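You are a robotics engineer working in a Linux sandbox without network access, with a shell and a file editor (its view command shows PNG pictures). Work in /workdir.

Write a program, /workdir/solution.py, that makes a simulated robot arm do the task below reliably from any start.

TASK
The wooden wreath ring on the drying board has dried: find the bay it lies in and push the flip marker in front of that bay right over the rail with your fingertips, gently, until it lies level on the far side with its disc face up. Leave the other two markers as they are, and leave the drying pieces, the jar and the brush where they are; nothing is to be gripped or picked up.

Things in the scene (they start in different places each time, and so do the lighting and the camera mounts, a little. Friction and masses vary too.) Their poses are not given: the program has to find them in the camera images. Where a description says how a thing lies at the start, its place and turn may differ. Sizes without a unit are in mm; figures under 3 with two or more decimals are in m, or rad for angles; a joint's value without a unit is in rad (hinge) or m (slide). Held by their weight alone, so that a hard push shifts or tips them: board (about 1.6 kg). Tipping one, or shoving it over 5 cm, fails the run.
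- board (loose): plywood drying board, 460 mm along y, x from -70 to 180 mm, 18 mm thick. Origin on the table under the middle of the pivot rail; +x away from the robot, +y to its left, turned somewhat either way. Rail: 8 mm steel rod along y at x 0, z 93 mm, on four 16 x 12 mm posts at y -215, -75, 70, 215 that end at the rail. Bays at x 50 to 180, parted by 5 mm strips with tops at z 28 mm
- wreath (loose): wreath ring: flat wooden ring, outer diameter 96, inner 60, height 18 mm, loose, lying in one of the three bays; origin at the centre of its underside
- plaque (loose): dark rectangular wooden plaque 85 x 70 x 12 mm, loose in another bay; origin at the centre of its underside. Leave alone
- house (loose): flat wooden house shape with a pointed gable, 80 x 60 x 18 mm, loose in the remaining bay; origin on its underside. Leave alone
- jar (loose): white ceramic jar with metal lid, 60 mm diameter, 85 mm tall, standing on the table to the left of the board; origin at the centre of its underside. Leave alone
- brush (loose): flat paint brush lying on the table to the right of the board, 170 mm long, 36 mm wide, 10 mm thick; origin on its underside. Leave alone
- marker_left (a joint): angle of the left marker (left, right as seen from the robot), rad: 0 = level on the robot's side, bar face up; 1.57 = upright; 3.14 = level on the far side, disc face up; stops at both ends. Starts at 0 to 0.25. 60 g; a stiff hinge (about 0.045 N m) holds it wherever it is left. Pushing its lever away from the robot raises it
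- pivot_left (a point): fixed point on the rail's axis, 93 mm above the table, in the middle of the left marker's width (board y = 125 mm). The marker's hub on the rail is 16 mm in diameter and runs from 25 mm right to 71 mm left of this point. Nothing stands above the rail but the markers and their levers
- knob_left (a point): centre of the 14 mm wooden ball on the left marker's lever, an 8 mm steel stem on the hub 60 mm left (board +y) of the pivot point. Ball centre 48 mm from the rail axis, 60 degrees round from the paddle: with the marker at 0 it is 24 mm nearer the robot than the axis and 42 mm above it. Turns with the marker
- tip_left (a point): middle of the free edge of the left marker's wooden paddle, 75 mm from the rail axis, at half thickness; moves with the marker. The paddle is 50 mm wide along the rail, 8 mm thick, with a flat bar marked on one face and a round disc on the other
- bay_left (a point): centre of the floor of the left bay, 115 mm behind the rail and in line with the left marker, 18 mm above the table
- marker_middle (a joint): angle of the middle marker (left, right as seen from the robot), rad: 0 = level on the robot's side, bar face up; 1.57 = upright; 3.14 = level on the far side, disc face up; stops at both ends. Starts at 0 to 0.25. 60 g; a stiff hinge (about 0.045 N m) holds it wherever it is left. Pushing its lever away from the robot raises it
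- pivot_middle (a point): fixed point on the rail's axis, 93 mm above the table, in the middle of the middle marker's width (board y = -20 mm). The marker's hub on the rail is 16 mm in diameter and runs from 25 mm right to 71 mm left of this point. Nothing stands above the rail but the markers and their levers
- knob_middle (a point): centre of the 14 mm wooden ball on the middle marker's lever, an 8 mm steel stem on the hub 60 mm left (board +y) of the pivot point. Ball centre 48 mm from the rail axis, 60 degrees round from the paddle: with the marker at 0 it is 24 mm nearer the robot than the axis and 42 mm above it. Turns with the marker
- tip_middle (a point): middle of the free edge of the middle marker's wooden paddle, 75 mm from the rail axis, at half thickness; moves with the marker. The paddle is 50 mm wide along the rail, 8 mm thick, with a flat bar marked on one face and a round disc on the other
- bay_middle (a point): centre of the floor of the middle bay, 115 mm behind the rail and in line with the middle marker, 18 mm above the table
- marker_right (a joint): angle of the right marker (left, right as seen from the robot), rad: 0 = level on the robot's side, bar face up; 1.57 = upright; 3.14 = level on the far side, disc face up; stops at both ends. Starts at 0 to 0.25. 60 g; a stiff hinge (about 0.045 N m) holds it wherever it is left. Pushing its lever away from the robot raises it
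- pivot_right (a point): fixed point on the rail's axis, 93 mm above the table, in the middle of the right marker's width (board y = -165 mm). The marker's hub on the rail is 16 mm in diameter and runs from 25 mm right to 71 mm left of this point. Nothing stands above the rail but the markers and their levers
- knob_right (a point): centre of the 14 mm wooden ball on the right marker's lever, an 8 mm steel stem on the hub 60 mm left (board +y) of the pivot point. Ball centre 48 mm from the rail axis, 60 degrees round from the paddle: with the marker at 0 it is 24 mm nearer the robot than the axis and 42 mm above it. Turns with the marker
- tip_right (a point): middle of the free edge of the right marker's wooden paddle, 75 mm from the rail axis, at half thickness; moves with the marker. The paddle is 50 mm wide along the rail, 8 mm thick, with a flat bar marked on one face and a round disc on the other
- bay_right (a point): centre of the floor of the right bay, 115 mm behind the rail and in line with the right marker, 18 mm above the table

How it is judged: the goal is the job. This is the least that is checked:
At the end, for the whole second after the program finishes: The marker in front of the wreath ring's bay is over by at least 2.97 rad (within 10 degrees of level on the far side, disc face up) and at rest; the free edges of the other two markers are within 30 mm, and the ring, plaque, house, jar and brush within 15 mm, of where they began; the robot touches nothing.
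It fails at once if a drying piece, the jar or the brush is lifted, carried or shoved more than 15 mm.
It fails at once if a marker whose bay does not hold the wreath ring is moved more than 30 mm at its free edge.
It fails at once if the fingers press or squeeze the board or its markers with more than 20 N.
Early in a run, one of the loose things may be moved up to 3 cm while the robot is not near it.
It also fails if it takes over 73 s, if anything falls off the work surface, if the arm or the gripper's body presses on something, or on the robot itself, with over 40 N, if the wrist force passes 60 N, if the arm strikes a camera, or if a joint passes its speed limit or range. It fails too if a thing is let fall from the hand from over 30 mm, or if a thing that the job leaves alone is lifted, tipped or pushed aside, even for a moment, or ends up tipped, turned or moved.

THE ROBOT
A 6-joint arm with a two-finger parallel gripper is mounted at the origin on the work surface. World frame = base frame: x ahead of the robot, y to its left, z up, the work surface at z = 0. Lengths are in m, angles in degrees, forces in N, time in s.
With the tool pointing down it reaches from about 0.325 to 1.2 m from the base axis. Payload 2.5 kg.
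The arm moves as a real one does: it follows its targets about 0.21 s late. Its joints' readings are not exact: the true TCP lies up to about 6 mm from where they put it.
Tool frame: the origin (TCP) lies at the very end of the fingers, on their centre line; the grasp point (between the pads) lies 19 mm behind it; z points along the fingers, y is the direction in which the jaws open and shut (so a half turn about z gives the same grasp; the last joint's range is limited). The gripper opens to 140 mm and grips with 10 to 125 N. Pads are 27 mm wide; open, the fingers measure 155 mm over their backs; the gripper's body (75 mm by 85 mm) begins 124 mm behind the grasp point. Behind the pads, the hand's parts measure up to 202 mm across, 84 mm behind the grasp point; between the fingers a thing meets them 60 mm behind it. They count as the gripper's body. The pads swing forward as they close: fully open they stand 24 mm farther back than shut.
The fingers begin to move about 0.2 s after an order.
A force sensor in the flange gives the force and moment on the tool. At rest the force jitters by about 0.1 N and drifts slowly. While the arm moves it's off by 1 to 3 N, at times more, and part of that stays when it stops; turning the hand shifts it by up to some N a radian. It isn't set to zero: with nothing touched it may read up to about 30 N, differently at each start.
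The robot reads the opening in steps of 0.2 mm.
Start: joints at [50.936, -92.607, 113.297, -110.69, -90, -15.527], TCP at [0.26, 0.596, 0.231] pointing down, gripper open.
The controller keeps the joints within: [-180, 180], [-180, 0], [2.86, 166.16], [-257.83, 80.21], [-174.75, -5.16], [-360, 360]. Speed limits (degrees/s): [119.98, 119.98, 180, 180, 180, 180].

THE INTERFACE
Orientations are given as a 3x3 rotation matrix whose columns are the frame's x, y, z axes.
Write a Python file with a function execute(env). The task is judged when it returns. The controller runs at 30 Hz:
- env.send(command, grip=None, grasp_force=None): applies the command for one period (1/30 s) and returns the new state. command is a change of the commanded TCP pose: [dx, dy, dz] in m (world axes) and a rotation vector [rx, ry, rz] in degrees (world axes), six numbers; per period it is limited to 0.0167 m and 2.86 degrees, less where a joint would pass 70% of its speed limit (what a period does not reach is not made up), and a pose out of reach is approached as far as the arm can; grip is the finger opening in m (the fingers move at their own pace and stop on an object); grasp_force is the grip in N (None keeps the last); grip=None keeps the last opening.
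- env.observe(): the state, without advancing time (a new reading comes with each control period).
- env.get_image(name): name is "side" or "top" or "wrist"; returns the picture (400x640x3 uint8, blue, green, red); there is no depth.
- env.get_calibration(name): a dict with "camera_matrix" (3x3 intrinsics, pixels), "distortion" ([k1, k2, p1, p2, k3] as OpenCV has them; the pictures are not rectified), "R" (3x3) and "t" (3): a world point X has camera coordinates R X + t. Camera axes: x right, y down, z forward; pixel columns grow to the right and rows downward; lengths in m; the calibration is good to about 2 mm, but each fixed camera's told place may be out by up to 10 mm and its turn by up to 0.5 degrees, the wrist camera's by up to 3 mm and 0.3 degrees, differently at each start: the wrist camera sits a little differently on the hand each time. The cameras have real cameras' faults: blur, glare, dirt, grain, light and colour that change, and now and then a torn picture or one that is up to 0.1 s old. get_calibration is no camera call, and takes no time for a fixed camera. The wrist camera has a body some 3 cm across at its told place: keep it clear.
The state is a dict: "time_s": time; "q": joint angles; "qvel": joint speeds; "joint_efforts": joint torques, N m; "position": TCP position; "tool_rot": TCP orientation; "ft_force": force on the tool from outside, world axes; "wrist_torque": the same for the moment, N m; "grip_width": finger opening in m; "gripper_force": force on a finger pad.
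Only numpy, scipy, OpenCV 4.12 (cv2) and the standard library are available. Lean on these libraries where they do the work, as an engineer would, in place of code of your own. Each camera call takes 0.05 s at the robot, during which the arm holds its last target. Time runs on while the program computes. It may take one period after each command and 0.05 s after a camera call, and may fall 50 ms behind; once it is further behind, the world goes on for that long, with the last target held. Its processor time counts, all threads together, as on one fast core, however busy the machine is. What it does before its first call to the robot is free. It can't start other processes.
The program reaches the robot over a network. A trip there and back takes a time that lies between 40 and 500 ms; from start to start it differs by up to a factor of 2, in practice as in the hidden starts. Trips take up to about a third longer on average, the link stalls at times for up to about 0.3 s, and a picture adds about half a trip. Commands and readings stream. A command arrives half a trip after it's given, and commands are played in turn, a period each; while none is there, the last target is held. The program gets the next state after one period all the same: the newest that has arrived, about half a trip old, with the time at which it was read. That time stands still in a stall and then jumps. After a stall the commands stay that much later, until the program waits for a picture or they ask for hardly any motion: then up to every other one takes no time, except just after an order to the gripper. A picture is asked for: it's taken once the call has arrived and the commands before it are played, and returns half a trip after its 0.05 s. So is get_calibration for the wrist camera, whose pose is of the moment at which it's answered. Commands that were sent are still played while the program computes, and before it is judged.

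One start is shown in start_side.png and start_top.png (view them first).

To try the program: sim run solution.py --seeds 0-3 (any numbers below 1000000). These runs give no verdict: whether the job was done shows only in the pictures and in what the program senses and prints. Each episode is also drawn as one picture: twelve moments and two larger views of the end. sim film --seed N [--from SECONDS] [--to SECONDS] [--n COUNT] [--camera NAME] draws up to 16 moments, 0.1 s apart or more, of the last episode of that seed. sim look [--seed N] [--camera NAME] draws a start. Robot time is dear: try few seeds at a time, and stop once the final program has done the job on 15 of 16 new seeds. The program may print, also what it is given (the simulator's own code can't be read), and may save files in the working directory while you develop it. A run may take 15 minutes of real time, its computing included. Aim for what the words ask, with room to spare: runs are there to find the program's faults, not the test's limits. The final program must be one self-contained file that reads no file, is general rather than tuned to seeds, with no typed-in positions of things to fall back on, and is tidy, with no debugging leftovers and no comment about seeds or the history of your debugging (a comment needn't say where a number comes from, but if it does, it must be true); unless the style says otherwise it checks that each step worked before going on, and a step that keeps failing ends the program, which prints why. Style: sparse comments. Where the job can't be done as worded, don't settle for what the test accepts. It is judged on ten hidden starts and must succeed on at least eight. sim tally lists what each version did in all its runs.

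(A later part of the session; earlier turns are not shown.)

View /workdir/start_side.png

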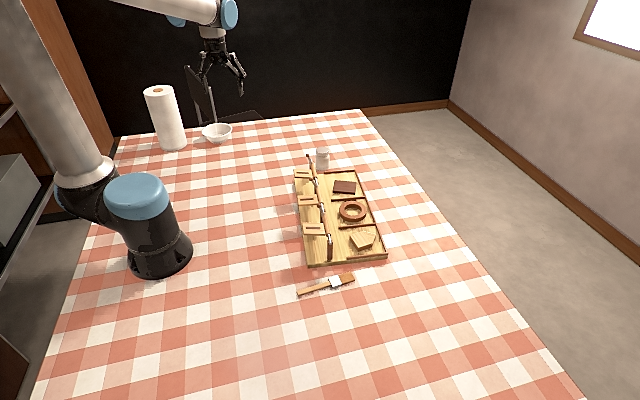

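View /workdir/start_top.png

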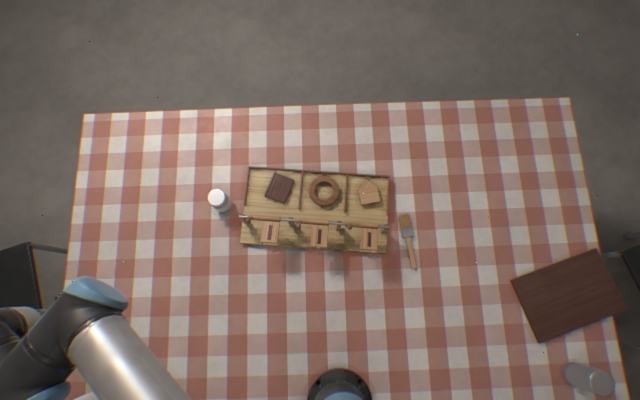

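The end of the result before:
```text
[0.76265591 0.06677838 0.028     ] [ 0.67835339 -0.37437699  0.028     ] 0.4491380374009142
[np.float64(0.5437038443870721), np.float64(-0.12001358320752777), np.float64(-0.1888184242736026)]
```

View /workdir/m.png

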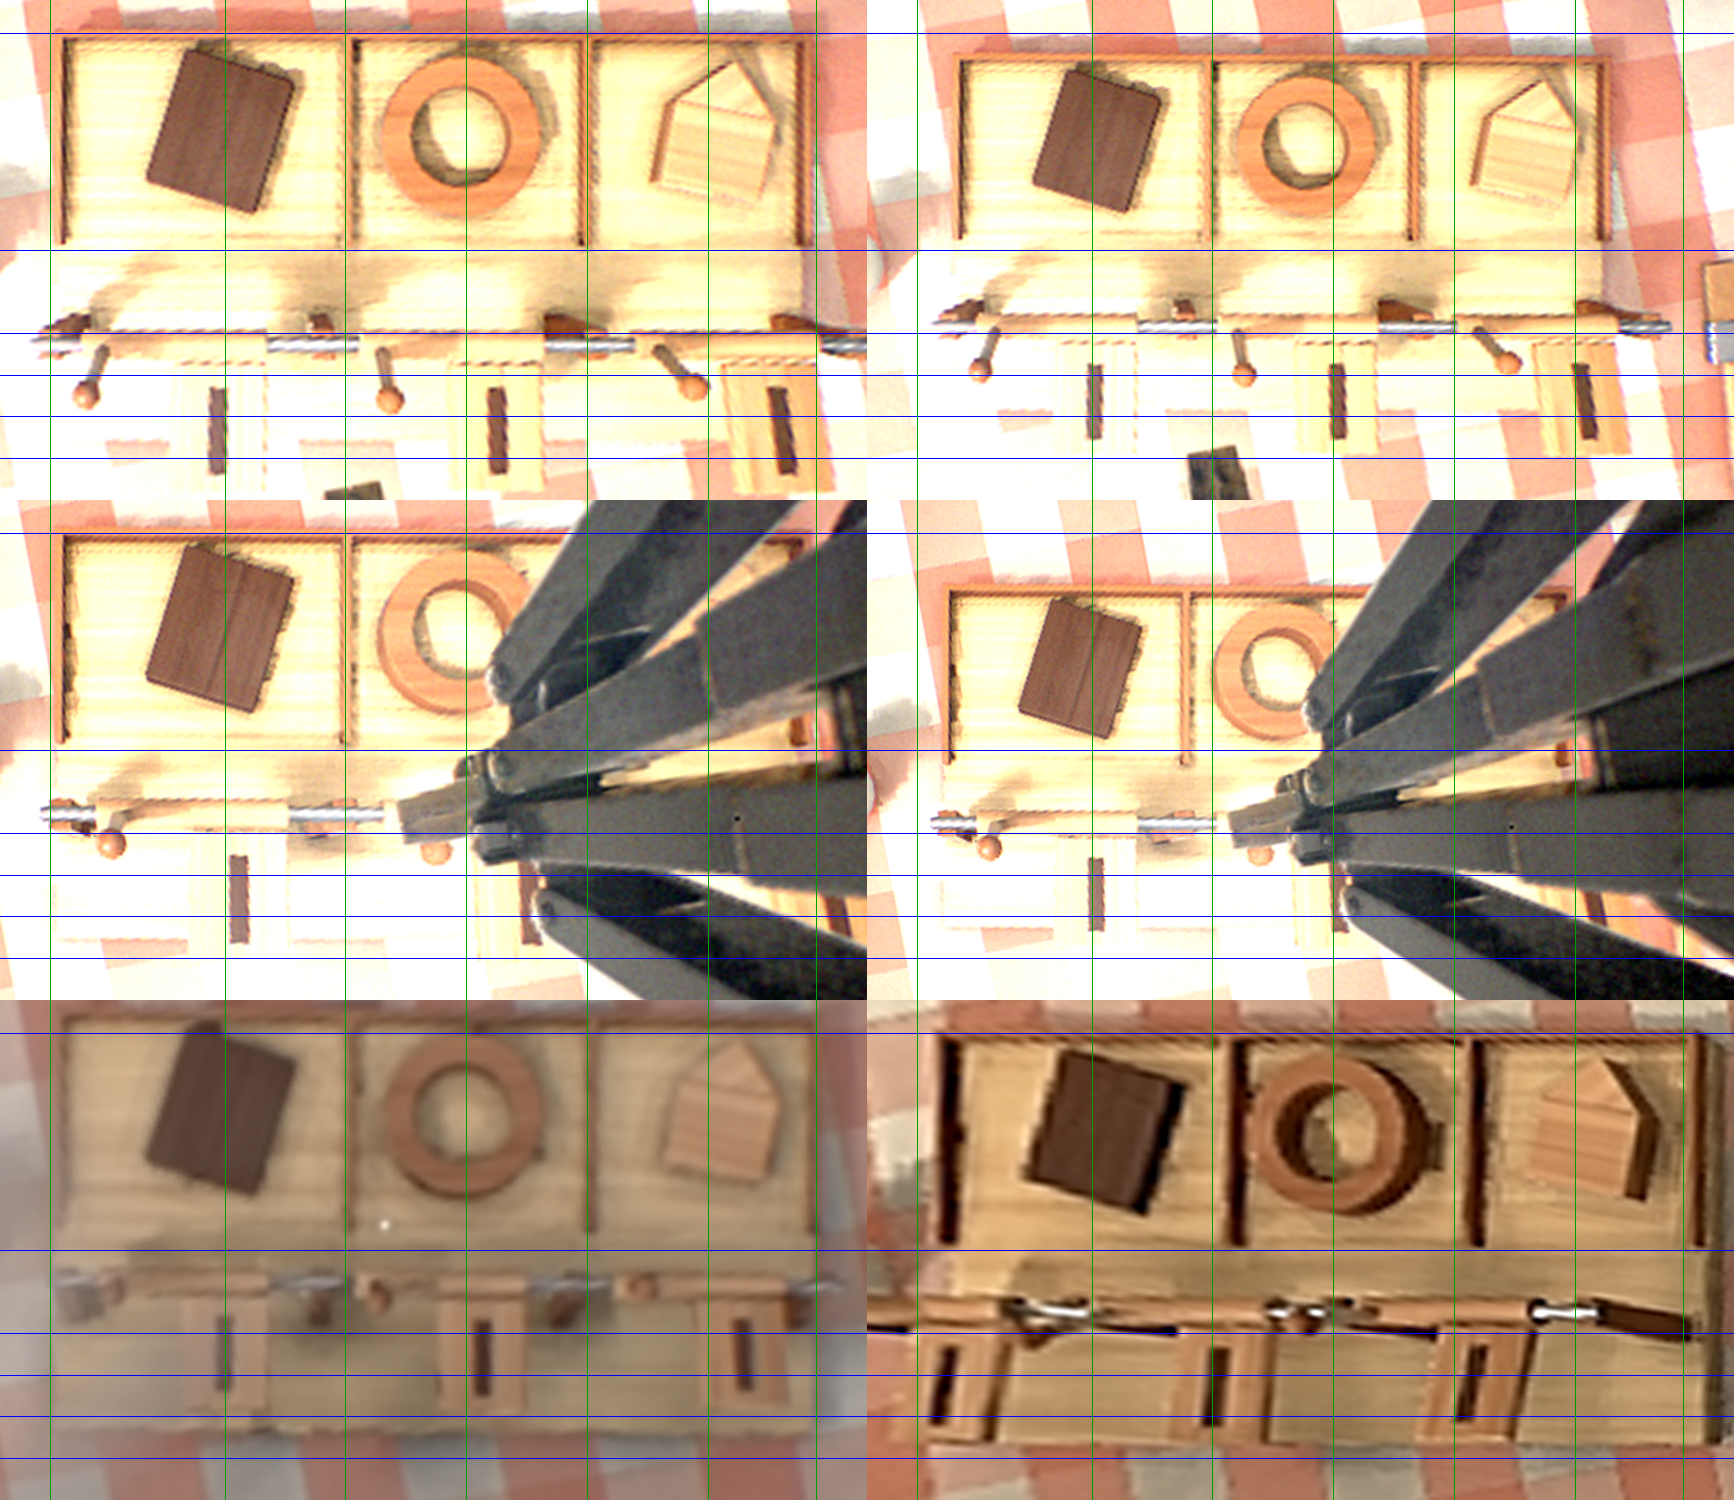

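```bash
cd /workdir; cat > solution.py <<'E'
"""Flip the marker in front of the wreath ring's bay, using the closed fingertips."""
from dataclasses import dataclass

import cv2
import numpy as np
from scipy import ndimage, optimize
from scipy.spatial.transform import Rotation

RATE = 30

# Board frame, metres: x away from the robot, y along the rail, z up from the table.
MARKERS = {"left": 0.125, "middle": -0.020, "right": -0.165}
RAIL_Z = 0.093
BOARD_X, BOARD_HALF_Y, BOARD_Z = (-0.070, 0.180), 0.230, 0.018
STRIP_Z, RIM_X, RIM_Y, DIVIDERS_Y = 0.027, 0.175, 0.225, (0.0525, -0.0925)
BAY_X, RING_Z, RING_INNER, RING_OUTER = 0.115, 0.036, 0.030, 0.048
LEVER_Y, LEVER_LEAD, KNOB_RADIUS = 0.060, np.radians(60), 0.048
HALF_THICKNESS = 0.004  # of both the paddle and the lever's stem
SIGN_RADIUS = 0.045  # rail axis to the centre of the bar and of the disc

TIP_HALF_THICKNESS = 0.0075
CLEAR_Z = 0.200


class Failure(Exception):
    pass


@dataclass
class Board:
    x: float
    y: float
    z: float
    yaw: float

    def to_world(self, points):
        turn = Rotation.from_euler("z", self.yaw).as_matrix()
        return np.asarray(points) @ turn.T + [self.x, self.y, self.z]

    def shifted(self, dx, dy, dz=0.0, dyaw=0.0):
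        return Board(*self.to_world([dx, dy, dz]), self.yaw + dyaw)

    def hand(self, turn_deg):
        """Tool pointing down, its x axis (the camera's side) turned from the board's x axis."""
        return Rotation.from_euler("xz", [np.pi, self.yaw + np.radians(turn_deg)])


class View:
    """A picture's log-colour features, sampled at world points."""

    def __init__(self, image, calibration):
        self.cal = {key: np.asarray(calibration[key], float)
                    for key in ("camera_matrix", "distortion", "R", "t")}
        self.eye = -self.cal["R"].T @ self.cal["t"]
        blue, green, red = cv2.split(np.log(cv2.GaussianBlur(image.astype(np.float32), (0, 0), 0.7) + 12))
        self.red = red - green
        self.yellow = 2 * green - blue - red
        self.dark = -green

    def pixels(self, points):
        local = points @ self.cal["R"].T + self.cal["t"]
        if self.cal["distortion"].any():
            uv = cv2.projectPoints(local.reshape(-1, 3), np.zeros(3), np.zeros(3),
                                   self.cal["camera_matrix"], self.cal["distortion"])[0]
            return uv.reshape(*points.shape[:-1], 2)
        return (local / local[..., 2:] @ self.cal["camera_matrix"].T)[..., :2]

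    def sample(self, feature, points):
        uv = self.pixels(points)
        return ndimage.map_coordinates(feature, [uv[..., 1], uv[..., 0]], order=1, mode="nearest")


def plane(xs, ys, z):
    x, y = np.meshgrid(xs, ys, indexing="ij")
    return np.dstack([x, y, np.full_like(x, z)])


def on_marker(marker_y, angle, radius, along=0.0, lift=0.0):
    """Board point at a radius from the rail; lift is towards the side the marker turns to."""
    c, s = np.cos(angle), np.sin(angle)
    parts = np.broadcast_arrays(-radius * c + lift * s, marker_y + along, RAIL_Z + radius * s + lift * c)
    return np.stack(parts, axis=-1)


def find_board(view):
    """Rough pose and match quality of the yellowish plywood rectangle."""
    cell = 0.005
    xs, ys = np.arange(0.15, 1.10, cell), np.arange(-0.65, 0.65, cell)
    table = view.sample(view.yellow, plane(xs, ys, BOARD_Z))
    half = 56
    offsets = np.arange(-half, half + 1) * cell
    patch = plane(offsets, offsets, 0.0)
    best = (-1.0, None)
    for yaw in np.radians(np.arange(-45, 46, 1.5)):
        local = np.abs(Board(0, 0, 0, -yaw).to_world(patch))
        template = (local[..., 0] < np.ptp(BOARD_X) / 2) & (local[..., 1] < BOARD_HALF_Y)
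        match = cv2.matchTemplate(table, template.astype(np.float32), cv2.TM_CCOEFF_NORMED)
        _, quality, _, (col, row) = cv2.minMaxLoc(match)
        if quality > best[0]:
            best = (quality, Board(xs[row + half], ys[col + half], 0.0, yaw).shifted(-np.mean(BOARD_X), 0))
    return best


def strip_probes():
    """Points on the reddish strips, each with two neighbours on bare plywood: (n, 3, 3)."""
    probes = []
    for x in np.linspace(0.058, 0.164, 14):
        for y in DIVIDERS_Y:
            probes.append([(x, y), (x, y - 0.008), (x, y + 0.008)])
        for side in (-1, 1):
            probes.append([(x, side * RIM_Y)] + 2 * [(x, side * (RIM_Y - 0.008))])
    for y in np.linspace(-0.215, 0.215, 44):
        probes.append([(RIM_X, y)] + 2 * [(RIM_X - 0.008, y)])
    return np.insert(np.array(probes), 2, STRIP_Z, axis=2)


def bar_probes(marker_y, angle):
    radius = SIGN_RADIUS + np.linspace(-0.018, 0.018, 7)[:, None, None]
    along = np.array([[-0.002, -0.008, 0.008], [0.002, -0.008, 0.008]])
    return on_marker(marker_y, angle, radius, along, HALF_THICKNESS).reshape(-1, 3, 3)


def contrast(view, feature, points, scale):
    """How well each probe's first point stands out from both its neighbours, -1 to 1."""
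    value = view.sample(feature, points)
    return np.tanh((value[..., 0] - value[..., 1:].max(axis=-1)) / scale)
E
cat > t2.py <<'E'
import pickle,time
from solution import *
o=pickle.load(open('d/p0.pkl','rb'))
t=time.time();print(find_board(View(o[0][1],o[0][2])),time.time()-t)
I=[]
for k in (3,8,0):
    v=View(o[k][1],o[k][2]); b=Board(.5437,-.120,0,-.1888)
    P=b.to_world(plane(np.arange(.22,-.12,-.001),np.arange(.28,-.28,-.001),.028))
    I.append(np.hstack([np.clip(v.sample(f,P)*s+c,0,255) for f,s,c in((v.red,350,30),(v.yellow,300,128),(v.dark+5.6,150,0))]))
cv2.imwrite('m.png',np.vstack(I))
E
python3 t2.py
```

View /workdir/m.png

```text
(0.6495463848114014, Board(x=np.float64(0.5562018819596412), y=np.float64(-0.1235648570050228), z=np.float64(0.0), yaw=np.float64(-0.20943951023931956))) 0.20630216598510742
[ WARN:0@1.565] global loadsave.cpp:1063 imwrite_ Unsupported depth image for selected encoder is fallbacked to CV_8U.
```

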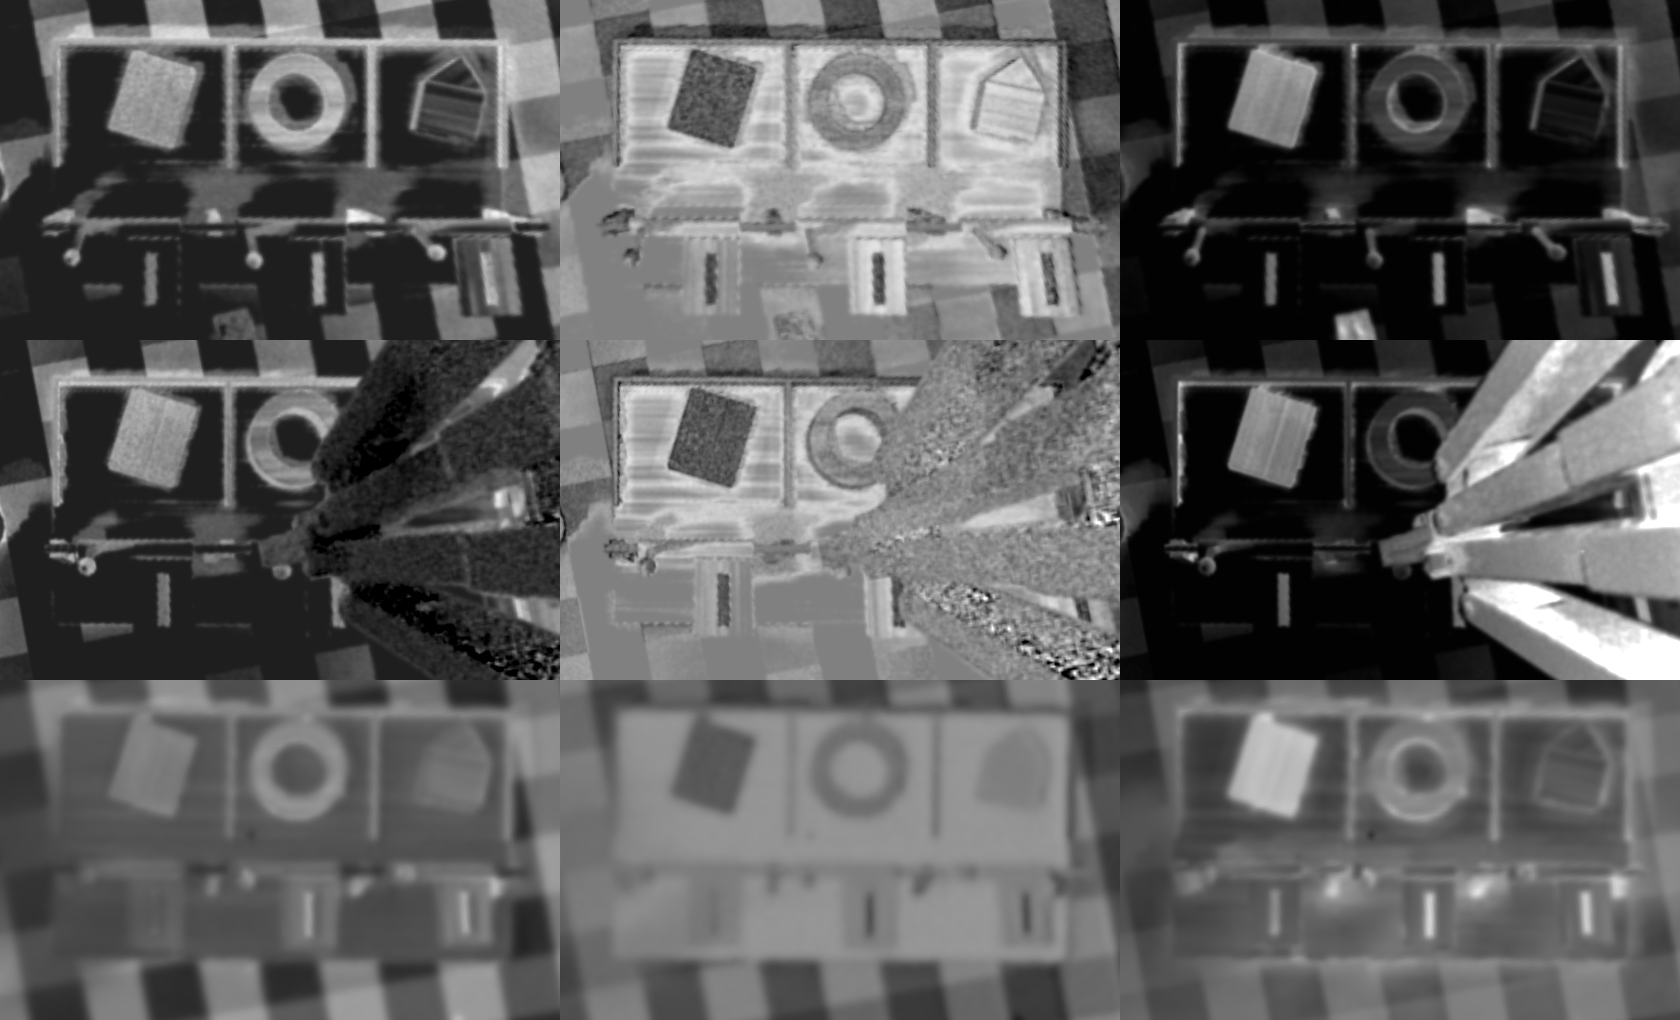

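```bash
cd /workdir; python3 - <<'E'
s=open('solution.py').read()
s=s.replace("(x, y - 0.008), (x, y + 0.008)","(x, y - 0.006), (x, y + 0.006)").replace("RIM_Y - 0.008","RIM_Y - 0.006").replace("RIM_X - 0.008","RIM_X - 0.006")
s+='''

def fit_board(view, guess, probes, reach, turn_deg, free):
    """Search around a guess, then polish the first `free` of x, y, z, yaw. Returns quality, pose."""
    shifts = np.arange(-reach, reach + 1e-6, 0.003)
    grid = plane(shifts, shifts, 0.0).reshape(-1, 1, 1, 3)
    candidates = []
    for dyaw in np.radians(np.arange(-turn_deg, turn_deg + 0.1, 1.0)):
        turned = guess.shifted(0, 0, 0, dyaw)
        scores = contrast(view, view.red, turned.to_world(probes + grid), 0.1).mean(axis=1)
        candidates.append((scores.max(), turned.shifted(*grid[scores.argmax(), 0, 0])))
    start = max(candidates, key=lambda candidate: candidate[0])[1]
    units = np.array([0.001, 0.001, 0.002, 0.004])[:free]

    def cost(step):
        return -contrast(view, view.red, start.shifted(*(step * units)).to_world(probes), 0.3).mean()

    simplex = np.vstack([np.zeros(free), 2 * np.eye(free)])
    result = optimize.minimize(cost, simplex[0], method="Nelder-Mead",
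                               options={"initial_simplex": simplex, "xatol": 0.05})
    board = start.shifted(*(result.x * units))
    return contrast(view, view.red, board.to_world(probes), 0.1).mean(), board


def ring_scores(view, board):
    """Per bay, how well a reddish annulus with plywood inside and outside fits anywhere in it."""
    angles = np.linspace(0, 2 * np.pi, 24, endpoint=False)
    spokes = np.stack([np.cos(angles), np.sin(angles), 0 * angles], axis=-1)[:, None]
    probes = spokes * np.array([(RING_INNER + RING_OUTER) / 2, RING_INNER - 0.013, RING_OUTER + 0.007])[:, None]
    centres = plane(BAY_X + np.arange(-0.024, 0.025, 0.003), np.arange(-0.048, 0.049, 0.003), RING_Z)
    points = centres.reshape(-1, 1, 1, 3) + probes
    return {name: contrast(view, view.red, board.to_world(points + [0, y, 0]), 0.1).mean(axis=1).max()
            for name, y in MARKERS.items()}


class Arm:
    def __init__(self, env):
        self.env = env
        self.state = env.observe()
        self.position = np.array(self.state["position"])
        self.rotation = Rotation.from_matrix(self.state["tool_rot"])

    def step(self, position, rotation):
        turn = (rotation * self.rotation.inv()).as_rotvec(degrees=True)
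        self.state = self.env.send(np.r_[position - self.position, turn], grip=0.0, grasp_force=40)
        self.position, self.rotation = np.array(position), rotation

    def hold(self):
        self.step(self.position, self.rotation)

    def force(self):
        return np.array(self.state["ft_force"])

    def follow(self, waypoints, speed, rotation=None):
        """Ease along a polyline, turning the hand on the way."""
        path = np.vstack([self.position, waypoints])
        run = np.r_[0, np.cumsum(np.linalg.norm(np.diff(path, axis=0), axis=1))]
        first = self.rotation
        turn = ((first if rotation is None else rotation) * first.inv()).as_rotvec()
        duration = max(run[-1] / speed, np.linalg.norm(turn) / np.radians(45), 0.3)
        for share in (1 - np.cos(np.linspace(0, np.pi, int(duration * RATE) + 1)[1:])) / 2:
            point = np.array([np.interp(share * run[-1], run, axis) for axis in path.T])
            self.step(point, Rotation.from_rotvec(share * turn) * first)

    def settle(self):
        for _ in range(3 * RATE):
            self.hold()
            arrived = np.linalg.norm(self.state["position"] - self.position) < 0.0006
            if arrived and np.abs(self.state["qvel"]).max() < 0.6:
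                return
        raise Failure("the arm did not reach its target")

    def look(self, camera):
        return View(self.env.get_image(camera), self.env.get_calibration(camera))


def sweep(marker_y, along, radius, end_angle):
    """TCP path in the board frame that keeps the fingertip's leading edge on a part turning over the rail."""
    edge = on_marker(marker_y, np.linspace(np.pi / 2, end_angle, 30), radius, along, -HALF_THICKNESS)
    return np.vstack([edge[0] - [0.040, 0, 0], edge]) - [TIP_HALF_THICKNESS, 0, 0]


def above(point):
    return [point[0], point[1], CLEAR_Z]


def execute(env):
    arm = Arm(env)
    top = arm.look("top")
    q, board = find_board(top)
    print(q, board, ring_scores(top, board))
    arm.follow([arm.position + [0, 0, 0.07], board.to_world([-0.05, 0, 0.30]), board.to_world([-0.05, 0, 0.25])], 0.2, board.hand(0))
    arm.settle()
    view = arm.look("wrist")
    q, board = fit_board(view, board, strip_probes(), 0.051, 4, 4)
    scores = ring_scores(view, board)
    print(q, board, scores)
    y = MARKERS[max(scores, key=scores.get)]

    def inspect():
        arm.follow([board.to_world([0.09, y - 0.09, CLEAR_Z])], 0.12, board.hand(90))
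        arm.settle()
        view = arm.look("wrist")
        probes = strip_probes()
        print(arm.state["time_s"], fit_board(view, board, probes[np.abs(probes[:, 0, 1] - y) < 0.11], 0.03, 0, 2))

    def push(path, speed):
        arm.follow(board.to_world([above(path[0])]), 0.12)
        arm.follow(board.to_world([path[0]]), 0.08)
        arm.settle()
        arm.follow(board.to_world(path), speed)

    inspect()
    path = sweep(y, LEVER_Y, 0.032, np.radians(135))
    push(path, 0.03)
    arm.settle()
    back = path[-1] + [-0.025, 0, 0.015]
    arm.follow(board.to_world([back, above(back)]), 0.08)
    inspect()
    path = sweep(y, 0, 0.058, np.radians(171))
    push(path, 0.03)
    arm.settle()
    f0 = arm.force()
    for _ in range(16 * RATE):
        arm.step(arm.position - [0, 0, 0.001 / RATE], arm.rotation)
        if arm.force()[2] - f0[2] > 5:
            break
    print("stop", arm.state["position"][2] - board.z, arm.position[2] - board.z)
    arm.follow([np.r_[arm.position[:2], CLEAR_Z]], 0.08)
    inspect()
'''
open('solution.py','w').write(s)
E
cat > mkdev.sh <<'E'
cat solution.py > dev.py
cat >> dev.py <<'F'

_execute = execute
class _Rec:
    def __init__(s, env): s.e=env; s.log=[]; s.pics=[]; s.cals=[]
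    def observe(s): return s.e.observe()
    def send(s,c,**k):
        r=s.e.send(c,**k); s.log.append(np.r_[r['time_s'],r['position'],r['ft_force'],c[:3]]); return r
    def get_image(s,n):
        im=s.e.get_image(n); s.pics.append((n,im,len(s.log))); return im
    def get_calibration(s,n):
        c=s.e.get_calibration(n); s.cals.append(c); return c
def execute(env):
    import pickle,zlib
    r=_Rec(env)
    try: _execute(r)
    finally:
        name='d/r%08x.pkl'%zlib.crc32(r.pics[0][1].tobytes()); print(name)
        pickle.dump(dict(log=np.array(r.log),pics=r.pics,cals=r.cals),open(name,'wb'))
F
E
cat > t3.py <<'E'
import pickle,time
from solution import *
o=pickle.load(open('d/p0.pkl','rb'))
v=View(o[0][1],o[0][2]);q,b=find_board(v);print(ring_scores(v,b))
v=View(o[3][1],o[3][2]);t=time.time();q,b=fit_board(v,b,strip_probes(),.051,4,4);print(q,b,time.time()-t,ring_scores(v,b))
P=strip_probes();print(fit_board(View(o[8][1],o[8][2]),b,P[abs(P[:,0,1]-.125)<.11],.03,0,2))
print(sweep(0,0,.058,np.radians(171))[[0,1,15,-1]], b.hand(90).as_matrix())
E
python3 t3.py
```

```text
{'left': np.float32(0.13781856), 'middle': np.float32(0.8150039), 'right': np.float32(0.2023447)}
0.93858683 Board(x=np.float64(0.5488117716524666), y=np.float64(-0.12444280029904622), z=np.float64(-0.014670472888794694), yaw=np.float64(-0.1926234080340102)) 0.9450595378875732 {'left': np.float32(0.16020203), 'middle': np.float32(0.95954055), 'right': np.float32(0.31953657)}
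(np.float32(0.91206896), Board(x=np.float64(0.551211027759181), y=np.float64(-0.12581896222126795), z=np.float64(-0.014670472888794694), yaw=np.float64(-0.1926234080340102)))
[[-0.0515      0.          0.151     ]
 [-0.0115      0.          0.151     ]
 [ 0.02597787  0.          0.14053138]
 [ 0.04916019  0.          0.10602395]] [[ 1.91434440e-01  9.81505403e-01  1.20199745e-16]
 [ 9.81505403e-01 -1.91434440e-01 -2.34439574e-17]
 [ 0.00000000e+00  1.22464680e-16 -1.00000000e+00]]
```

```bash
cd /workdir; python3 - <<'E'
s=open('solution.py').read()
a=s.index("def strip_probes"); b=s.index("def bar_probes")
s=s[:a]+'''def strip_probes():
    """Points on the reddish strips, each with two neighbours on bare plywood: (n, 3, 3)."""
    across_divider, across_rim = np.array([0, -0.006, 0.006]), np.array([0.003, -0.003, -0.003])
    probes = []
    for x in np.linspace(0.058, 0.164, 14):
        probes += [[(x, y + d, STRIP_Z) for d in across_divider] for y in DIVIDERS_Y]
        probes += [[(x, side * (RIM_Y + d), BOARD_Z) for d in across_rim] for side in (-1, 1)]
    for y in np.linspace(-0.215, 0.215, 44):
        probes.append([(RIM_X + d, y, BOARD_Z) for d in across_rim])
    return np.array(probes)


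'''+s[b:]
s=s.replace("0.027, 0.175, 0.225,","0.023, 0.1725, 0.2225,")
s=s.replace("    z: float\n","").replace("[self.x, self.y, self.z]","[self.x, self.y, 0.0]")
s=s.replace("dz=0.0, dyaw=0.0","dyaw=0.0").replace("self.to_world([dx, dy, dz])","self.to_world([dx, dy, 0.0])[:2]")
s=s.replace("Board(0, 0, 0, -yaw)","Board(0, 0, -yaw)").replace("ys[col + half], 0.0, yaw","ys[col + half], yaw")
s=s.replace("shifted(0, 0, 0, dyaw)","shifted(0, 0, dyaw)").replace("grid[scores.argmax(), 0, 0]","grid[scores.argmax(), 0, 0, :2]")
s=s.replace("0.001, 0.002, 0.004","0.001, 0.004").replace("0.051, 4, 4","0.051, 4, 3").replace(" - board.z","")
open('solution.py','w').write(s)
E
sed -i 's/.051,4,4/.051,4,3/' t3.py; python3 t3.py; sh mkdev.sh; sim run dev.py --seeds 1
```

```text
{'left': np.float32(0.13781856), 'middle': np.float32(0.8150039), 'right': np.float32(0.2023447)}
0.9026512 Board(x=np.float64(0.5474446761038128), y=np.float64(-0.1212237308329901), yaw=np.float64(-0.1908516399790321)) 1.024291753768921 {'left': np.float32(0.10976201), 'middle': np.float32(0.9607587), 'right': np.float32(0.3549364)}
(np.float32(0.9265922), Board(x=np.float64(0.54912461955006), y=np.float64(-0.12325585377735658), yaw=np.float64(-0.1908516399790321)))
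[[-0.0515      0.          0.151     ]
 [-0.0115      0.          0.151     ]
 [ 0.02597787  0.          0.14053138]
 [ 0.04916019  0.          0.10602395]] [[ 1.89695140e-01  9.81843039e-01  1.20241094e-16]
 [ 9.81843039e-01 -1.89695140e-01 -2.32309547e-17]
 [ 0.00000000e+00  1.22464680e-16 -1.00000000e+00]]
seed 1: ran (39.47 s, 0.78 s of it while the program computed)
  peaks (forces smoothed over 0.04 s; joint_speed as a share of its limit): {'wrist_N': 7.57, 'joint_speed': 0.35}
  printed:
    0.7611216306686401 Board(x=np.float64(0.5059209800839829), y=np.float64(0.019977046097932473), yaw=np.float64(0.1832595714594046)) {'left': np.float32(0.91058874), 'middle': np.float32(0.11804291), 'right': np.float32(0.08084217)}
    0.98073983 Board(x=np.float64(0.5136035512806478), y=np.float64(0.007049266888065218), yaw=np.float64(0.19873075202379742)) {'left': np.float32(0.9957855), 'middle': np.float32(0.3688573), 'right': np.float32(0.12774327)}
    7.6583 (np.float32(0.99790066), Board(x=np.float64(0.5155876213887546), y=np.float64(0.0058639257688294765), yaw=np.float64(0.19873075202379742)))
    16.3583 (np.float32(0.9975708), Board(x=np.float64(0.5154610717443495), y=np.float64(0.004612270632812411), yaw=np.float64(0.19873075202379742)))
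    stop 0.09432953982910303 0.09382395233471529
    37.95 (np.float32(0.9978724), Board(x=np.float64(0.5154794549707792), y=np.float64(0.004938416423004187), yaw=np.float64(0.19873075202379742)))
    d/rf23f8541.pkl
seed 1 drawn, picture: /workdir/pics/film_2_1.png
1 run
```

View /workdir/pics/film_2_1.png

```bash
cd /workdir; cat > t4.py <<'E'
import pickle,sys
from solution import *
d=pickle.load(open(sys.argv[1],'rb'));L=d['log']
np.set_printoptions(precision=2,suppress=True,linewidth=150)
for r in L[230::9]: print('%.2f'%r[0],r[1:4]*1000,r[4:7]-L[230,4:7])
k=np.argmin(L[:,3]);print()
for r in L[k-60:k+15:2]: print('%.2f'%r[0],r[1:4]*1000,r[4:7]-L[230,4:7])
I=[cv2.resize(p[1][20:290,160:520],None,fx=2.4,fy=2.4,interpolation=cv2.INTER_CUBIC) for p in d['pics'][1:5]]
cv2.imwrite('m.png',np.vstack([np.hstack(I[:2]),np.hstack(I[2:])]))
E
python3 t4.py d/rf23f8541.pkl
```

View /workdir/m.png

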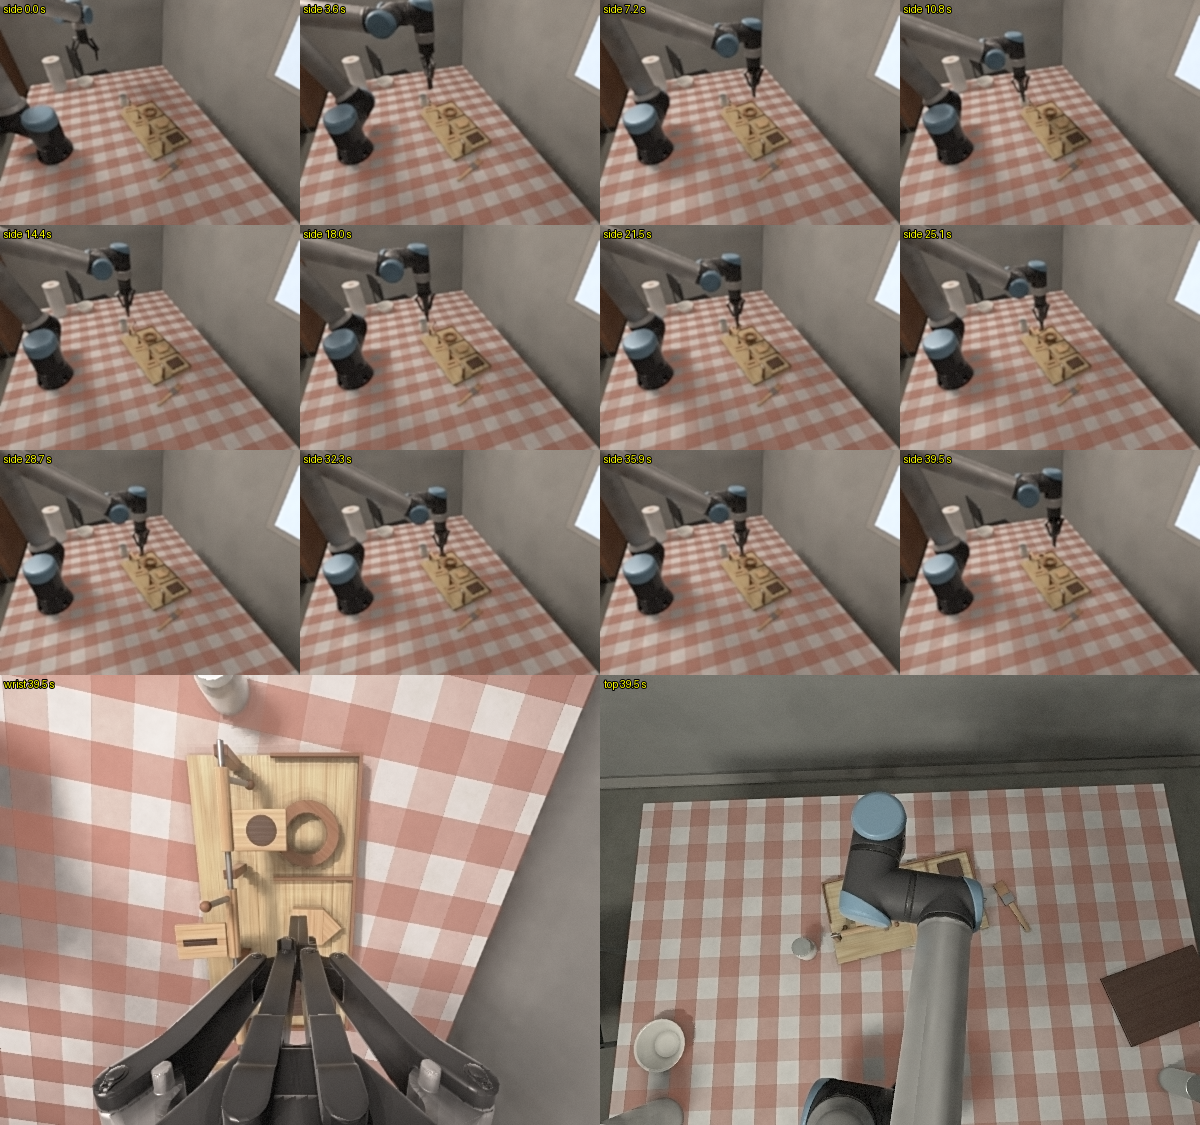

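```text
8.99 [506.69 121.97 200.24] [0. 0. 0.]
9.29 [464.14 152.09 200.26] [-0.05  1.9   0.79]
9.58 [435.94 171.8  200.08] [-1.16  1.34  0.96]
9.89 [427.39 177.81 197.03] [-0.53  0.16  0.51]
10.19 [426.88 178.22 172.51] [0.35 1.12 1.41]
10.49 [426.77 178.24 139.53] [0.26 0.31 0.48]
10.79 [426.52 178.23 126.16] [ 0.1  -0.03  0.87]
11.09 [426.62 178.25 125.06] [0.25 0.23 0.4 ]
11.39 [428.96 178.72 125.  ] [0.45 0.09 0.41]
11.69 [436.37 180.2  125.03] [-0.96 -0.25 -0.33]
11.99 [447.85 182.51 125.04] [-2.18 -0.71  1.59]
12.29 [461.28 185.23 125.05] [-1.96 -0.05  2.74]
12.59 [474.27 187.82 124.64] [-1.34  1.12  1.85]
12.89 [483.79 189.75 121.72] [-0.71 -0.12  1.55]
13.19 [488.42 190.66 119.1 ] [-1.5  -0.21  2.24]
13.49 [488.82 190.7  118.82] [-0.17  0.36  1.15]
13.79 [476.96 188.35 125.9 ] [ 0.91  0.44 -0.67]
14.09 [465.72 186.11 152.1 ] [-0.16  0.7   0.11]
14.39 [464.96 185.91 184.79] [-0.64 -0.41  0.78]
14.68 [465.39 185.29 198.57] [-0.45  0.78  0.39]
14.99 [479.49 171.6  199.96] [-0.51  0.19  0.67]
15.29 [511.8  140.48 200.12] [-1.25  0.87  0.09]
15.53 [543.48 109.73 200.17] [-0.56  0.9   0.12]
15.89 [578.45  75.36 200.07] [-0.76  0.12 -0.96]
16.18 [592.82  61.21 200.  ] [-0.87  0.54  0.4 ]
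16.68 [594.9   59.14 200.  ] [-0.67  0.33  0.49]
16.98 [586.24  62.45 199.99] [-0.29 -0.81  1.24]
17.27 [552.27  75.64 200.23] [ 0.1  -0.59  0.58]
17.58 [500.33  95.74 200.4 ] [0.45 0.33 0.29]
17.88 [457.25 112.33 200.34] [0.22 0.55 0.78]
18.18 [440.3  118.78 198.47] [-0.04 -0.09  1.47]
18.48 [438.77 119.36 173.53] [-0.38  0.41  0.89]
18.78 [438.34 119.43 153.18] [-0.91  0.38 -0.13]
19.07 [438.42 119.42 151.13] [ 0.04 -0.99  0.57]
19.38 [438.96 119.53 151.01] [ 0.23 -0.68  0.44]
19.68 [442.14 120.16 150.98] [-1.65 -0.4   0.52]
19.98 [448.24 121.39 151.01] [-0.89  0.24  0.41]
20.28 [456.98 123.14 151.02] [-1.77  0.04  0.95]
20.58 [467.98 125.34 151.04] [-1.19 -0.97  1.42]
20.88 [480.58 127.89 151.08] [-1.78 -0.59  0.35]
21.18 [494.03 130.58 149.55] [-0.26 -0.32  0.53]
21.48 [506.62 133.12 145.05] [-1.08  0.35  1.71]
21.78 [518.02 135.41 137.54] [0.43 0.58 1.19]
22.08 [526.39 137.1  128.8 ] [0.13 0.22 1.42]
22.38 [531.95 138.23 120.15] [-0.03 -0.05  1.66]
22.68 [535.08 138.86 113.12] [0.08 0.53 1.61]
22.98 [536.67 139.18 108.17] [0.02 0.36 1.69]
23.28 [537.16 139.27 106.32] [-0.06  0.94  1.74]
23.58 [537.23 139.28 106.  ] [-0.01  0.94  1.47]
23.88 [537.22 139.29 105.7 ] [0.45 0.58 1.5 ]
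24.18 [537.22 139.29 105.4 ] [0.12 0.54 1.52]
24.48 [537.22 139.29 105.1 ] [0.2  0.71 1.16]
24.78 [537.22 139.3  104.8 ] [0.17 1.06 1.13]
25.08 [537.23 139.29 104.51] [0.81 0.77 1.4 ]
25.38 [537.23 139.29 104.2 ] [0.44 0.61 1.43]
25.68 [537.23 139.29 103.91] [0.5  0.64 1.4 ]
25.98 [537.22 139.29 103.6 ] [0.76 0.82 1.25]
26.28 [537.23 139.29 103.31] [0.5  0.54 1.06]
26.58 [537.23 139.3  103.  ] [0.7  0.32 1.03]
26.80 [537.23 139.3  102.79] [ 0.3  -0.12  1.4 ]
27.18 [537.23 139.29 102.45] [ 0.28 -0.18  0.87]
27.48 [537.22 139.29 102.1 ] [ 0.36 -0.08  0.66]
27.78 [537.24 139.29 101.82] [0.1  0.28 1.03]
28.08 [537.23 139.28 101.5 ] [0.55 0.42 1.06]
28.35 [537.24 139.29 101.25] [0.88 0.21 0.96]
28.68 [537.24 139.3  100.92] [ 0.66 -0.08  0.78]
28.98 [537.24 139.29 100.62] [0.77 0.17 0.81]
29.28 [537.24 139.29 100.31] [1.02 0.72 0.56]
29.58 [537.24 139.29 100.01] [0.61 0.21 0.99]
29.88 [537.23 139.29  99.7 ] [0.47 0.54 0.81]
30.18 [537.23 139.29  99.4 ] [0.02 0.37 0.63]
30.48 [537.23 139.29  99.1 ] [0.62 1.   0.8 ]
30.78 [537.24 139.29  98.81] [0.45 1.26 1.1 ]
31.08 [537.24 139.29  98.51] [0.63 0.95 0.75]
31.38 [537.24 139.29  98.21] [0.59 0.01 0.99]
31.68 [537.24 139.29  97.92] [0.01 0.43 0.98]
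31.98 [537.24 139.29  97.62] [0.07 0.7  1.11]
32.28 [537.24 139.29  97.31] [-0.06  0.4   1.01]
32.58 [537.24 139.29  97.01] [-0.67  0.57  1.5 ]
32.88 [537.24 139.3   96.72] [-0.77  0.41  1.72]
33.18 [537.25 139.29  96.41] [-0.38  0.03  1.82]
33.48 [537.25 139.3   96.12] [-0.76 -0.08  1.42]
33.78 [537.24 139.29  95.82] [-0.34  0.05  1.28]
34.08 [537.25 139.29  95.52] [-0.42  0.11  1.02]
34.38 [537.24 139.28  95.21] [-0.38 -0.2   1.59]
34.68 [537.25 139.29  94.92] [-0.3  -0.03  1.6 ]
34.98 [537.25 139.29  94.62] [-0.04 -0.07  1.49]
35.28 [537.3  139.29  94.39] [-1.35  0.05  4.35]
35.58 [537.35 139.29  94.29] [-3.5  -0.13  7.64]
35.88 [537.01 139.29 102.13] [-0.25 -0.15 -0.26]
36.18 [537.22 139.28 130.05] [-0.82 -0.05  1.03]
36.48 [537.38 139.28 166.31] [ 0.15 -0.11 -0.28]
36.78 [537.34 139.28 192.84] [ 0.56  0.03 -0.08]
37.08 [541.94 132.75 199.56] [-1.84  1.2   0.81]
37.38 [566.91  98.55 200.06] [-0.93  2.27 -0.13]
37.68 [590.89  64.95 200.04] [0.3  0.19 0.46]

33.55 [537.24 139.29  96.05] [-0.53  0.53  1.55]
33.62 [537.24 139.3   95.98] [-0.69  0.15  1.5 ]
33.68 [537.24 139.3   95.91] [-0.54 -0.21  1.46]
33.75 [537.26 139.29  95.86] [-0.68  0.21  1.12]
33.81 [537.24 139.29  95.79] [-0.27  0.09  1.14]
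33.88 [537.24 139.29  95.71] [-1.   -0.04  1.  ]
33.95 [537.25 139.29  95.65] [-0.59 -0.03  1.37]
34.02 [537.24 139.29  95.57] [-0.48  0.13  1.  ]
34.08 [537.25 139.29  95.52] [-0.42  0.11  1.02]
34.15 [537.24 139.3   95.45] [-0.19  0.22  0.99]
34.22 [537.24 139.28  95.37] [-0.39 -0.04  1.24]
34.28 [537.25 139.3   95.32] [-0.22  0.07  1.27]
34.35 [537.25 139.29  95.25] [ 0.11 -0.39  1.35]
34.42 [537.25 139.29  95.18] [-0.53  0.11  1.42]
34.48 [537.25 139.29  95.12] [-0.24 -0.34  1.56]
34.55 [537.25 139.3   95.06] [-0.44  0.02  1.61]
34.62 [537.25 139.29  94.98] [-0.36  0.25  2.03]
34.68 [537.25 139.29  94.92] [-0.3  -0.03  1.6 ]
34.75 [537.25 139.29  94.86] [-0.31 -0.09  1.49]
34.82 [537.25 139.3   94.78] [-0.04 -0.29  1.35]
34.88 [537.26 139.3   94.72] [-0.22  0.09  1.75]
34.95 [537.25 139.3   94.66] [ 0.04 -0.47  1.57]
35.02 [537.27 139.29  94.61] [ 0.06 -0.22  1.79]
35.08 [537.25 139.29  94.52] [-0.09 -0.06  1.65]
35.15 [537.25 139.29  94.45] [0.11 0.05 2.14]
35.22 [537.28 139.29  94.42] [-0.84  0.03  3.28]
35.28 [537.3  139.29  94.39] [-1.35  0.05  4.35]
35.35 [537.31 139.28  94.36] [-1.72 -0.03  5.23]
35.42 [537.33 139.29  94.33] [-2.85  0.04  6.52]
35.48 [537.34 139.28  94.29] [-3.2   0.    7.59]
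35.55 [537.36 139.28  94.27] [-4.03 -0.13  8.5 ]
35.62 [537.33 139.29  94.35] [-2.11  0.17  5.15]
35.68 [537.14 139.3   94.76] [-0.69  0.09  0.96]
35.75 [537.02 139.3   96.09] [-0.58 -0.2   0.58]
35.82 [537.   139.3   98.55] [-0.29  0.22 -0.1 ]
35.88 [537.01 139.29 102.13] [-0.25 -0.15 -0.26]
35.95 [537.03 139.3  106.78] [-0.63  0.2   0.9 ]
36.02 [537.09 139.28 112.45] [-0.2  -0.31 -0.16]
```

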